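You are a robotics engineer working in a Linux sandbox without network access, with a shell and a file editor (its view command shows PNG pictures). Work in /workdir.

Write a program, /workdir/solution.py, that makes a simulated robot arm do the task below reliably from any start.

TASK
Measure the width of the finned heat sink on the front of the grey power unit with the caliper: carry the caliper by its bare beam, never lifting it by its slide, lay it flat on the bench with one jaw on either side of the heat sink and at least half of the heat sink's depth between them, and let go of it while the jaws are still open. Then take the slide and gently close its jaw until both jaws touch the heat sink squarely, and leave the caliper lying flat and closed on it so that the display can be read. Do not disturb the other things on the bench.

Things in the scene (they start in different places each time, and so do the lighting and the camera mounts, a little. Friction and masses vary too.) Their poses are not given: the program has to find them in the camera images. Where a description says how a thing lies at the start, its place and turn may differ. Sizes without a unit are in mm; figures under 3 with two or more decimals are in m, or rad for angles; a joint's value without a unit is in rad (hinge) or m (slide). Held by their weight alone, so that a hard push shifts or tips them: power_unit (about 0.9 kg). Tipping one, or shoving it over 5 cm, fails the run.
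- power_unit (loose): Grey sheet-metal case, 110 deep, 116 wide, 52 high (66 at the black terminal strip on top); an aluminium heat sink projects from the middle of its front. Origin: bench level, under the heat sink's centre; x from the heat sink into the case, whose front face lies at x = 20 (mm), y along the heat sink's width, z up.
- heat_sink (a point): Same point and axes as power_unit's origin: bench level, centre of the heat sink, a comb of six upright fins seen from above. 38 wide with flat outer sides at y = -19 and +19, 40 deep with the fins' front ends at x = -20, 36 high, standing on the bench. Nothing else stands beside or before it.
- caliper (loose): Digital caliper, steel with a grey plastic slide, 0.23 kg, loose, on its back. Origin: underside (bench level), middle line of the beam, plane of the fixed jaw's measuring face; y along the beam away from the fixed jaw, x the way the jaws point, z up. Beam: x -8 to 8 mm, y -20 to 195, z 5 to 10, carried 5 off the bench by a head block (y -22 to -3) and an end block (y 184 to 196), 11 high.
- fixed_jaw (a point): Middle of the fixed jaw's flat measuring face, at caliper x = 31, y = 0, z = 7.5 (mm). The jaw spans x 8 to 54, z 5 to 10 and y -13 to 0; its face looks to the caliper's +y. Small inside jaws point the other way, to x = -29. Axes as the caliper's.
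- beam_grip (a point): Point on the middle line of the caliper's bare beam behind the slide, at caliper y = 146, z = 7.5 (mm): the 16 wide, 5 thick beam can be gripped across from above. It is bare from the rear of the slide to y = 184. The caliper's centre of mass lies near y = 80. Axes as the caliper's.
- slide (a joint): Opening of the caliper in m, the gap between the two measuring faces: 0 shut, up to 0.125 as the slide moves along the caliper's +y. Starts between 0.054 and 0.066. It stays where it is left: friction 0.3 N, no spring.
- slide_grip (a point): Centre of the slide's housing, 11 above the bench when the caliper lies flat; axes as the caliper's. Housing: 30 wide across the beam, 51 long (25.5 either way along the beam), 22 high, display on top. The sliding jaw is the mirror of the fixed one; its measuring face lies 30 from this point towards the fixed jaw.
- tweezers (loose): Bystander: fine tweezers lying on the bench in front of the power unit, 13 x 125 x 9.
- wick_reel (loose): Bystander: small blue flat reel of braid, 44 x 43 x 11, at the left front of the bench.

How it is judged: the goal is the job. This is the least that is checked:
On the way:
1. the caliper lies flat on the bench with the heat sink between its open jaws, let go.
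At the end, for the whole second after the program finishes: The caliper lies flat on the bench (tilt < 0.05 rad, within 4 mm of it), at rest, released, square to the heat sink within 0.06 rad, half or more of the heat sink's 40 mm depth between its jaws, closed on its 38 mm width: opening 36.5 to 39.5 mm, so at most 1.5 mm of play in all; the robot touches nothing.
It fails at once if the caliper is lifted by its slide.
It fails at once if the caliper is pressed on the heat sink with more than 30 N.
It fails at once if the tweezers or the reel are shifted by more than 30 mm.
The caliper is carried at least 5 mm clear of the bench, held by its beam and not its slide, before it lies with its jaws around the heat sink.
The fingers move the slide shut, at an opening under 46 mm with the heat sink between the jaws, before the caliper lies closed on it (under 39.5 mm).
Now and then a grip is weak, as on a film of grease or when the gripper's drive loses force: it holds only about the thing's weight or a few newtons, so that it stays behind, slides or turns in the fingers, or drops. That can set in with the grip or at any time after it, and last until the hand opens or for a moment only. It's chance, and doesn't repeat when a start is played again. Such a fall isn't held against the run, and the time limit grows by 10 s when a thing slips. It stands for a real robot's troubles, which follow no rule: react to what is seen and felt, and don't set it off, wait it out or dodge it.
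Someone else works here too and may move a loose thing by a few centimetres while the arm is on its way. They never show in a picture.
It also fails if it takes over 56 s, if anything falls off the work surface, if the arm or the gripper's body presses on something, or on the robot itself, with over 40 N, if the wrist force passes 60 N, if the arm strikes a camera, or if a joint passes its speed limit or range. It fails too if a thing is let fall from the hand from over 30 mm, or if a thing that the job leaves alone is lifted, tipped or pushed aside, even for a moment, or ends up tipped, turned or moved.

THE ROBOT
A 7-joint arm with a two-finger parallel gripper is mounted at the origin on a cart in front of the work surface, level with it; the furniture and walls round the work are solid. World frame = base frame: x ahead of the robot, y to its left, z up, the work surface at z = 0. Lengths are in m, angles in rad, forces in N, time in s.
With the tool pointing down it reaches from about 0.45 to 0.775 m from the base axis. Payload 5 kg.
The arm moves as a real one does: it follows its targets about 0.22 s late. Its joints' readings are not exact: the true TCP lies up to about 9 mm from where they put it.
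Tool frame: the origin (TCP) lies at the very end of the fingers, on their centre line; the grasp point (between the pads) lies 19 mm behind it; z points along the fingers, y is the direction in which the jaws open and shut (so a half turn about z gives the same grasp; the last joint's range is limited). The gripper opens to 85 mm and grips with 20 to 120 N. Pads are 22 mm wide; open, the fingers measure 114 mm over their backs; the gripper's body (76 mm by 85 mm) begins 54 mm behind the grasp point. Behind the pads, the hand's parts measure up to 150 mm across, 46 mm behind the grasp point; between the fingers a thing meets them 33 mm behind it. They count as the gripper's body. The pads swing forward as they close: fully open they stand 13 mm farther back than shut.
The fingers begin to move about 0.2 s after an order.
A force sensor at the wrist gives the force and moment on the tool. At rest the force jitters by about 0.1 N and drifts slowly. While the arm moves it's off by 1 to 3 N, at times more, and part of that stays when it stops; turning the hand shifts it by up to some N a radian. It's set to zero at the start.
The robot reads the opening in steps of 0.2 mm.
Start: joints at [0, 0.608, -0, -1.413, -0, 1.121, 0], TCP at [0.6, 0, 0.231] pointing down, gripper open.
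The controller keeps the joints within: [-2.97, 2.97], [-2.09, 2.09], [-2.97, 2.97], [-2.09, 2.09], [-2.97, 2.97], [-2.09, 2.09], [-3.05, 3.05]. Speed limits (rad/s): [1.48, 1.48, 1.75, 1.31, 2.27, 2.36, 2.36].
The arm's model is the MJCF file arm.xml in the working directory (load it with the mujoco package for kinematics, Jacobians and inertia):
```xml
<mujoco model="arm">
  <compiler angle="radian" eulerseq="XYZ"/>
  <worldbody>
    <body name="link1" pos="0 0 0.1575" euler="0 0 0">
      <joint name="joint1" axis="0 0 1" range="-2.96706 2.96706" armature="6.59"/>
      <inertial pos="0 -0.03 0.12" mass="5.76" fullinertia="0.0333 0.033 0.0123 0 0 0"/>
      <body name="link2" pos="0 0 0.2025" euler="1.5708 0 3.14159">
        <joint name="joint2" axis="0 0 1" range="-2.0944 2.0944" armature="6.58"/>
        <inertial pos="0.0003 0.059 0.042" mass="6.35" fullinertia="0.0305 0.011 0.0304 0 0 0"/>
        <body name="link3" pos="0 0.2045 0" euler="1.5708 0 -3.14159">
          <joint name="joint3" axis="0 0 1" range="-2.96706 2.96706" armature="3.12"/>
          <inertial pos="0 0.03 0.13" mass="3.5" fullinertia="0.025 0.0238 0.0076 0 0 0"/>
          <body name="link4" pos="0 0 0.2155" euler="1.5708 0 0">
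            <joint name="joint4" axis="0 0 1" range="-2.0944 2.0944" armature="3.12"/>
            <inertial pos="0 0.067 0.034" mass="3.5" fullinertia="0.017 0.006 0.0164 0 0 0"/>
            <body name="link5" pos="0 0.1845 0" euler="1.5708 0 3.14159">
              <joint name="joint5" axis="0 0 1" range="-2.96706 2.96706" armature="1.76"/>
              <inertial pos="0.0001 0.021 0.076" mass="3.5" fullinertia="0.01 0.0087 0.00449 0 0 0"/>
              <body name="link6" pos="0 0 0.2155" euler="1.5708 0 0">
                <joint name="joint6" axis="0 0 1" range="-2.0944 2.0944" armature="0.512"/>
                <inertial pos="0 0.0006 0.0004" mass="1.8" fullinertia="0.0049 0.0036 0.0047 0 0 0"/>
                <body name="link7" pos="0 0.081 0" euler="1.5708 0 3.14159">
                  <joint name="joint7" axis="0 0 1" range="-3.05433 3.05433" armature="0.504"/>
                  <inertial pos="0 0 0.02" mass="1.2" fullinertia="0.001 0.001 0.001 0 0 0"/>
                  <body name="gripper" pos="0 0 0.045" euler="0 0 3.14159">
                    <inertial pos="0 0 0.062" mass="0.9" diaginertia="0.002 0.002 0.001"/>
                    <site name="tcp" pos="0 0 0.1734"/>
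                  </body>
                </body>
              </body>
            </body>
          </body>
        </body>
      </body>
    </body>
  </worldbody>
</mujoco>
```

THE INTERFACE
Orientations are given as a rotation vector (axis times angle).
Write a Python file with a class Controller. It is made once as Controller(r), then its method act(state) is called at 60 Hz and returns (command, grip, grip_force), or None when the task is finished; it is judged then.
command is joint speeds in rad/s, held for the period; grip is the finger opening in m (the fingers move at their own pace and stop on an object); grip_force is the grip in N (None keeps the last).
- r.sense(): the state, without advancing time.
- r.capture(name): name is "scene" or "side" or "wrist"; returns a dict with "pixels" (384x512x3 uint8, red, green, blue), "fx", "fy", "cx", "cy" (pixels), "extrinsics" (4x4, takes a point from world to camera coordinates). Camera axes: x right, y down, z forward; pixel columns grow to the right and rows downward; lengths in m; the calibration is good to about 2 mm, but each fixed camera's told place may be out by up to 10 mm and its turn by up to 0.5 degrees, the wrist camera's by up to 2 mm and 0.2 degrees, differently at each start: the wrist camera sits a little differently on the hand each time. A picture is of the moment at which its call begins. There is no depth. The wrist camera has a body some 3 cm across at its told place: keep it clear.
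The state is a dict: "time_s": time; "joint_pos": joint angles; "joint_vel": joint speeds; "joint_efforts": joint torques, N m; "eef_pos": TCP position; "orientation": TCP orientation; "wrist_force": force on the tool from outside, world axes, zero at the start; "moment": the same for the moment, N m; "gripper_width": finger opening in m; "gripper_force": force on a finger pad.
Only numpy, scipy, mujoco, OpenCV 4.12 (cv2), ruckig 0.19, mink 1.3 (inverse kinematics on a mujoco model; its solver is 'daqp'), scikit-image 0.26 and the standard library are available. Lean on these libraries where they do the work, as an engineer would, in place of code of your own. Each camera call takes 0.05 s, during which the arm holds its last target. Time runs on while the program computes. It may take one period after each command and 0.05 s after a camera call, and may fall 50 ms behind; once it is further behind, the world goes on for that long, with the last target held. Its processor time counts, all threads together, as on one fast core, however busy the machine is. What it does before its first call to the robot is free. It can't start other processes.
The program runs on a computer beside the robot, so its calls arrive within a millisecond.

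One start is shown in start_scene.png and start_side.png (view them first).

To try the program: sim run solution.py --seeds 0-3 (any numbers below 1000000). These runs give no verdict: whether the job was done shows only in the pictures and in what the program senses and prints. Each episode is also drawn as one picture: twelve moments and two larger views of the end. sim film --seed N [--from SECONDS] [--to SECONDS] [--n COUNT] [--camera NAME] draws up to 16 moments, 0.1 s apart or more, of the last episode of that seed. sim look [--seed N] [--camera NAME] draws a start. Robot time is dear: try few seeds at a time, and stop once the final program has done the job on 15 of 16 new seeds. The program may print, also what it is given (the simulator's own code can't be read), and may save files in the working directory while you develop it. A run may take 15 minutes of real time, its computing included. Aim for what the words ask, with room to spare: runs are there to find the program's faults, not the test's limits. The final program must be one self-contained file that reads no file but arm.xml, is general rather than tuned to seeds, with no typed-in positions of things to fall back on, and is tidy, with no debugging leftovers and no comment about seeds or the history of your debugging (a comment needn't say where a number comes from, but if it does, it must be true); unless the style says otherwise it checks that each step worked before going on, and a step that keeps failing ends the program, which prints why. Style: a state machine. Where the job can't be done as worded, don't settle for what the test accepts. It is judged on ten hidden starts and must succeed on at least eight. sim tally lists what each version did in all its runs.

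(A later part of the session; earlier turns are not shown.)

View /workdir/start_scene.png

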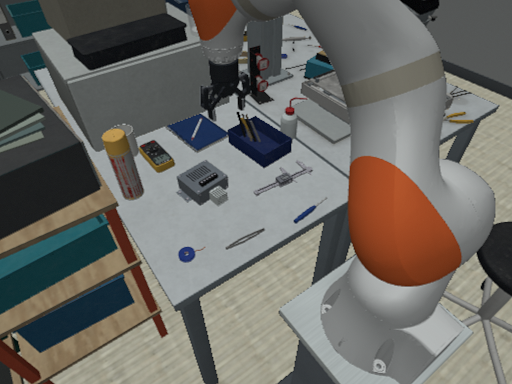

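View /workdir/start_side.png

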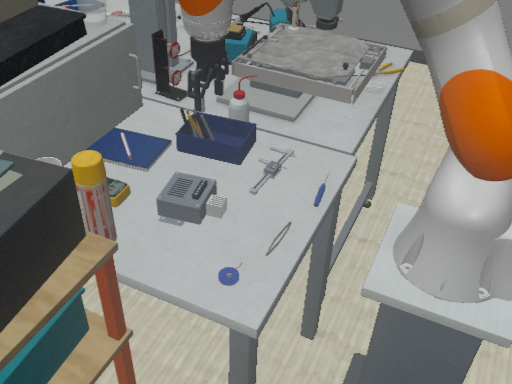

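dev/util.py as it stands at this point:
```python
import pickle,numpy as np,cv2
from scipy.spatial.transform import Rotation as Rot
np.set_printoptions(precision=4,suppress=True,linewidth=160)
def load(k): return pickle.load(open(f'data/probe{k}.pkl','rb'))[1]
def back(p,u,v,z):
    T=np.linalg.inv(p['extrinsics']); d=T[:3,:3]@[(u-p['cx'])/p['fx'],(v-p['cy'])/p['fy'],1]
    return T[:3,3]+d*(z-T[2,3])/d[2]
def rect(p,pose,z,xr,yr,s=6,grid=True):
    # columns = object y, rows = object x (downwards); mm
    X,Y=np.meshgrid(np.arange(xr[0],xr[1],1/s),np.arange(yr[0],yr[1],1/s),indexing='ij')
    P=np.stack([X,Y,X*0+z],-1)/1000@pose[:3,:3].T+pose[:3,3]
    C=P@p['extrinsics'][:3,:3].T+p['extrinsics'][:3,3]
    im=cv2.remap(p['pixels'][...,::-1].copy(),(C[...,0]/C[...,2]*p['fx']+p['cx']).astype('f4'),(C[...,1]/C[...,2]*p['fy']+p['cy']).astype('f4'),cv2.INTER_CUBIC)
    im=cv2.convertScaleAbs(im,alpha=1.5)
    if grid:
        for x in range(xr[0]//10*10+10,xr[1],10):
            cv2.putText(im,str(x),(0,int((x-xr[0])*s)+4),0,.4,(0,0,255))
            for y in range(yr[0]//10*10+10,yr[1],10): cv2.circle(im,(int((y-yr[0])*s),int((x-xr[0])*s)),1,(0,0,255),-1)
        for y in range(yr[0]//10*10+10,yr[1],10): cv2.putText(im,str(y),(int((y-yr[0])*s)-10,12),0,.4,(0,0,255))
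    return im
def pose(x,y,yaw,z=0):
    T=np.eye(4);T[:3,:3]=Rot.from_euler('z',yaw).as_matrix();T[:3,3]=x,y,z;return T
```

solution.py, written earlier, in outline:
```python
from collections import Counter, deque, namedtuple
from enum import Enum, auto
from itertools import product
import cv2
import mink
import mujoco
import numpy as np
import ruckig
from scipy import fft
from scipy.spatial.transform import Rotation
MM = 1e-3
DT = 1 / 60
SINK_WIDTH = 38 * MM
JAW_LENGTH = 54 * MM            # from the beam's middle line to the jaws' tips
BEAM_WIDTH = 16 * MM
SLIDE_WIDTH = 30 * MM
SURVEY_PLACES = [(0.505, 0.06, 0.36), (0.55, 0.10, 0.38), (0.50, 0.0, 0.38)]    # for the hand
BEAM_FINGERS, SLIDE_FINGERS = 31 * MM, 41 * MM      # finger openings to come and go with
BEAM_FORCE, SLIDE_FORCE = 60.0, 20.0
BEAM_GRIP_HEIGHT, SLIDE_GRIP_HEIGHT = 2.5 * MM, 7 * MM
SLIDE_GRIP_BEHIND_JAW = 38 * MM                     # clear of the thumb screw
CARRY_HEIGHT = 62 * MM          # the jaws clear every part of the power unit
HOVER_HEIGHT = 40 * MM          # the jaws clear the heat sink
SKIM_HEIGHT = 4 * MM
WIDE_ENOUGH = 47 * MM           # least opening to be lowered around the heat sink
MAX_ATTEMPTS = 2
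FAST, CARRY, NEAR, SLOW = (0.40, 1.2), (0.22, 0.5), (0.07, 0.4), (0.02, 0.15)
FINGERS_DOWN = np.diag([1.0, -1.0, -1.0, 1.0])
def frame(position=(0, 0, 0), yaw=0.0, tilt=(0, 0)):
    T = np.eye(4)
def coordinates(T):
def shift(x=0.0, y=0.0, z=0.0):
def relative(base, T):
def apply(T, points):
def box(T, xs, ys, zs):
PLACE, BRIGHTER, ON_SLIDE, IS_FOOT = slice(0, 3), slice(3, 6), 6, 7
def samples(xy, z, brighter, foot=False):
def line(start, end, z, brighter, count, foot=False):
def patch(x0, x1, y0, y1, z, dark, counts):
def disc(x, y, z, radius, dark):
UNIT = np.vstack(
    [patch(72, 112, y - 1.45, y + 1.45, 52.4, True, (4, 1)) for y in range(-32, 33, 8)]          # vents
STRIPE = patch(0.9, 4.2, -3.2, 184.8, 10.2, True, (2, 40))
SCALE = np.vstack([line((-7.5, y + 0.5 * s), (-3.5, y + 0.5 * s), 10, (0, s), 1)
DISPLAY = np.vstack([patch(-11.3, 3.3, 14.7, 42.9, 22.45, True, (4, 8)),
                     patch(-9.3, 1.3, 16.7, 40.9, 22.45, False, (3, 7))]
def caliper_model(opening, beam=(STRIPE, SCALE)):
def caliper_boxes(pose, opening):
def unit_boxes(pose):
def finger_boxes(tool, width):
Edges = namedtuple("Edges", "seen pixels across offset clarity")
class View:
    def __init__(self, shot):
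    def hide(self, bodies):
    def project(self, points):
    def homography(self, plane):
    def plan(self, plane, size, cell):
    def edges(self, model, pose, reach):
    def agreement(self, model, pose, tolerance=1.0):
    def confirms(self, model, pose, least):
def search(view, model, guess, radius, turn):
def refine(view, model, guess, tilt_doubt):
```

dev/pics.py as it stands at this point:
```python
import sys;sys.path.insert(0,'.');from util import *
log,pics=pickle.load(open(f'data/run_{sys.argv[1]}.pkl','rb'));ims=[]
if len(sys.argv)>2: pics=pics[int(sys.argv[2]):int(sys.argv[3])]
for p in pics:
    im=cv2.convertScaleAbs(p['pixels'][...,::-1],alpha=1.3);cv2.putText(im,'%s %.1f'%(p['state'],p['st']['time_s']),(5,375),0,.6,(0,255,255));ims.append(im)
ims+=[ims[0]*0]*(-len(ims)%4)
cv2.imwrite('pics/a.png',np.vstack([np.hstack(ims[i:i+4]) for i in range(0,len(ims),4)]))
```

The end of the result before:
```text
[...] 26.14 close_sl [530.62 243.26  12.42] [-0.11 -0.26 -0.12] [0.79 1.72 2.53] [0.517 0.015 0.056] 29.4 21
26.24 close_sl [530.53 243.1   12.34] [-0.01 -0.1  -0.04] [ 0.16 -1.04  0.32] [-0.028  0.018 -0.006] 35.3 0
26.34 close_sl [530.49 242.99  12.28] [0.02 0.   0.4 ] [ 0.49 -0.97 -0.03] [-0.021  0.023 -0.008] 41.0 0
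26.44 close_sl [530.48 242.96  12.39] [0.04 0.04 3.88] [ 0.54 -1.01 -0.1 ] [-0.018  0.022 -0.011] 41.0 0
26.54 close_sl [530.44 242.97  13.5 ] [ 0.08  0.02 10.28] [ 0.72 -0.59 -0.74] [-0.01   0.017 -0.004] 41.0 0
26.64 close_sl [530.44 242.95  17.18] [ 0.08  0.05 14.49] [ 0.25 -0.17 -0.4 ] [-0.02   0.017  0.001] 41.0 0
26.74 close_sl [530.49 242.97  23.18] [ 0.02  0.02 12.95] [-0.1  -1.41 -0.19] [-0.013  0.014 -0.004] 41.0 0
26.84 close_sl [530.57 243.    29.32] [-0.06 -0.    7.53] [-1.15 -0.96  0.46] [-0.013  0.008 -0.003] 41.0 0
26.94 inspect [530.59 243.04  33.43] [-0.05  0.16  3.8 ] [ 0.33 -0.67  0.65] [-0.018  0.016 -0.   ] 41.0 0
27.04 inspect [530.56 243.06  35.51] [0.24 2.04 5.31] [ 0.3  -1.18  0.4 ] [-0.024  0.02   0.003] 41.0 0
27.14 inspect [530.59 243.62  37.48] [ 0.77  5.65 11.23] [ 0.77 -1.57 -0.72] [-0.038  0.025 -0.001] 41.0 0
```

```bash
cd /workdir; cat > dev/resid.py <<'E'
import sys;sys.path.insert(0,'.')
from util import pickle,rect,load
from solution import *
np.set_printoptions(precision=4,suppress=True,linewidth=160)
log,pics=pickle.load(open('data/run_0.557_0.173.pkl','rb'))
def mk(p):
    st=p['st'];tool=np.eye(4);tool[:3,:3]=Rotation.from_rotvec(st['orientation']).as_matrix();tool[:3,3]=st['eef_pos']
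    v=View(p);v.hide(finger_boxes(tool,st['gripper_width']));return v
z=(UNIT[:,2]*1e3).round(1)
ims=[]
for p in [pics[5],pics[8],pics[9],pics[10]]+load(0)[7:10]:
    v=mk(p);g=frame((.5566,.1787,.005),-.243,(0,-.014))
    for td in(.0002,.05):
        T=find_unit(v,g,.01,.02,td);e=v.edges(UNIT,T,2);out=[]
        for zz in np.unique(z):
            m=(z==zz)&(e.clarity>.5)&(abs(e.offset)<1.5)
            if m.sum()>3:
                A=np.c_[e.across[m],np.ones(m.sum())];x=np.linalg.lstsq(np.r_[A,np.eye(3)*.3],np.r_[e.offset[m],0,0,0],rcond=None)[0];out.append('z%.0f %s'%(zz,x.round(2)))
        print(coordinates(T),*out)
p=pics[8];v=mk(p);T,o=find_caliper(v,p['caliper'],.0608,.01,.02)
ims=[rect(p,T,10,(-35,60),(-30,130),9)]
p=pics[9];v=mk(p);T,o2=find_caliper(v,p['caliper'],.0608,.01,.02);print(o,o2)
ims.append(rect(p,T,10,(-35,60),(-30,130),9))
cv2.imwrite('pics/a.png',np.vstack(ims))
E
python dev/resid.py
```

View /workdir/pics/a.png

```text
[ 0.5563  0.1787  0.0055 -0.2431  0.     -0.014 ] z0 [-0.57 -0.16 -0.35] z36 [-0.03 -0.04  0.06] z52 [-0.07  0.2   0.02] z54 [ 0.17 -0.02 -0.22] z65 [ 0.12 -0.01 -0.13]
[ 0.5568  0.1787  0.0052 -0.2437 -0.0008 -0.024 ] z0 [-0.11 -0.01 -0.08] z36 [ 0.14 -0.    0.05] z52 [ 0.35 -0.3   0.16] z54 [-0.09 -0.02 -0.2 ] z65 [-0.03 -0.03 -0.1 ]
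[ 0.5563  0.1792  0.0053 -0.2442 -0.     -0.014 ] z0 [-0.66  0.08 -0.67] z36 [0.03 0.07 0.12] z54 [ 0.22  0.14 -0.06] z65 [ 0.04 -0.06 -0.1 ]
[ 0.557   0.1791  0.0051 -0.2441 -0.0022 -0.033 ] z0 [-0.01  0.   -0.01] z36 [0.12 0.08 0.14] z54 [ 0.12 -0.04 -0.02] z65 [-0.09 -0.04 -0.02]
[ 0.5559  0.1795  0.0055 -0.2429 -0.     -0.014 ] z36 [0.08 0.   0.26] z54 [ 0.14 -0.07 -0.17]
[ 0.5569  0.1794  0.0048 -0.2413  0.0015 -0.037 ] z0 [-0.03  0.   -0.03] z36 [0.11 0.04 0.27] z54 [ 0.07 -0.02 -0.1 ]
[ 0.556   0.1778  0.0053 -0.2324 -0.     -0.014 ] z0 [-0.64  0.09 -0.64] z36 [0.03 0.02 0.18] z54 [ 0.26  0.19 -0.03] z65 [ 0.01 -0.08 -0.11]
[ 0.5568  0.1778  0.0051 -0.2308 -0.0002 -0.0348] z0 [-0.01  0.   -0.01] z36 [0.14 0.03 0.22] z54 [ 0.13 -0.06  0.02] z65 [-0.11 -0.04 -0.02]
[ 0.5556  0.1784  0.0051 -0.2418  0.     -0.014 ] z0 [ 0.18  0.3  -0.02] z36 [-0.04 -0.02  0.02] z52 [-0.08 -0.02 -0.02] z54 [0.07 0.09 0.  ] z65 [ 0.   -0.06 -0.09]
[ 0.5555  0.1785  0.0052 -0.2413  0.0018 -0.0136] z0 [ 0.15  0.24 -0.  ] z36 [-0.04 -0.03  0.02] z52 [-0.09 -0.02 -0.02] z54 [0.05 0.07 0.  ] z65 [ 0.04  0.01 -0.08]
[ 0.5554  0.1788  0.0053 -0.2421  0.     -0.014 ] z0 [0.02 0.   0.02] z36 [-0.07  0.07  0.08] z52 [-0.03  0.   -0.07] z54 [ 0.05  0.13 -0.  ] z65 [ 0.06 -0.07 -0.07]
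[ 0.5555  0.1788  0.0052 -0.2419  0.0016 -0.0153] z0 [0.04 0.01 0.04] z36 [-0.05  0.06  0.08] z52 [-0.02 -0.01 -0.07] z54 [0.04 0.11 0.  ] z65 [ 0.01 -0.02 -0.07]
[ 0.5568  0.1756  0.0051 -0.2428  0.     -0.014 ] z36 [-0.17  0.45  0.23] z52 [ 0.02 -0.01 -0.09] z54 [-0.09 -0.07 -0.03] z65 [ 0.02  0.   -0.05]
[ 0.5568  0.1757  0.0051 -0.2426  0.0014 -0.013 ] z36 [-0.14  0.39  0.23] z52 [ 0.02 -0.01 -0.08] z54 [-0.06 -0.08 -0.03] z65 [-0.02  0.02 -0.05]
0.06080166299083492 0.06070809538769766
```

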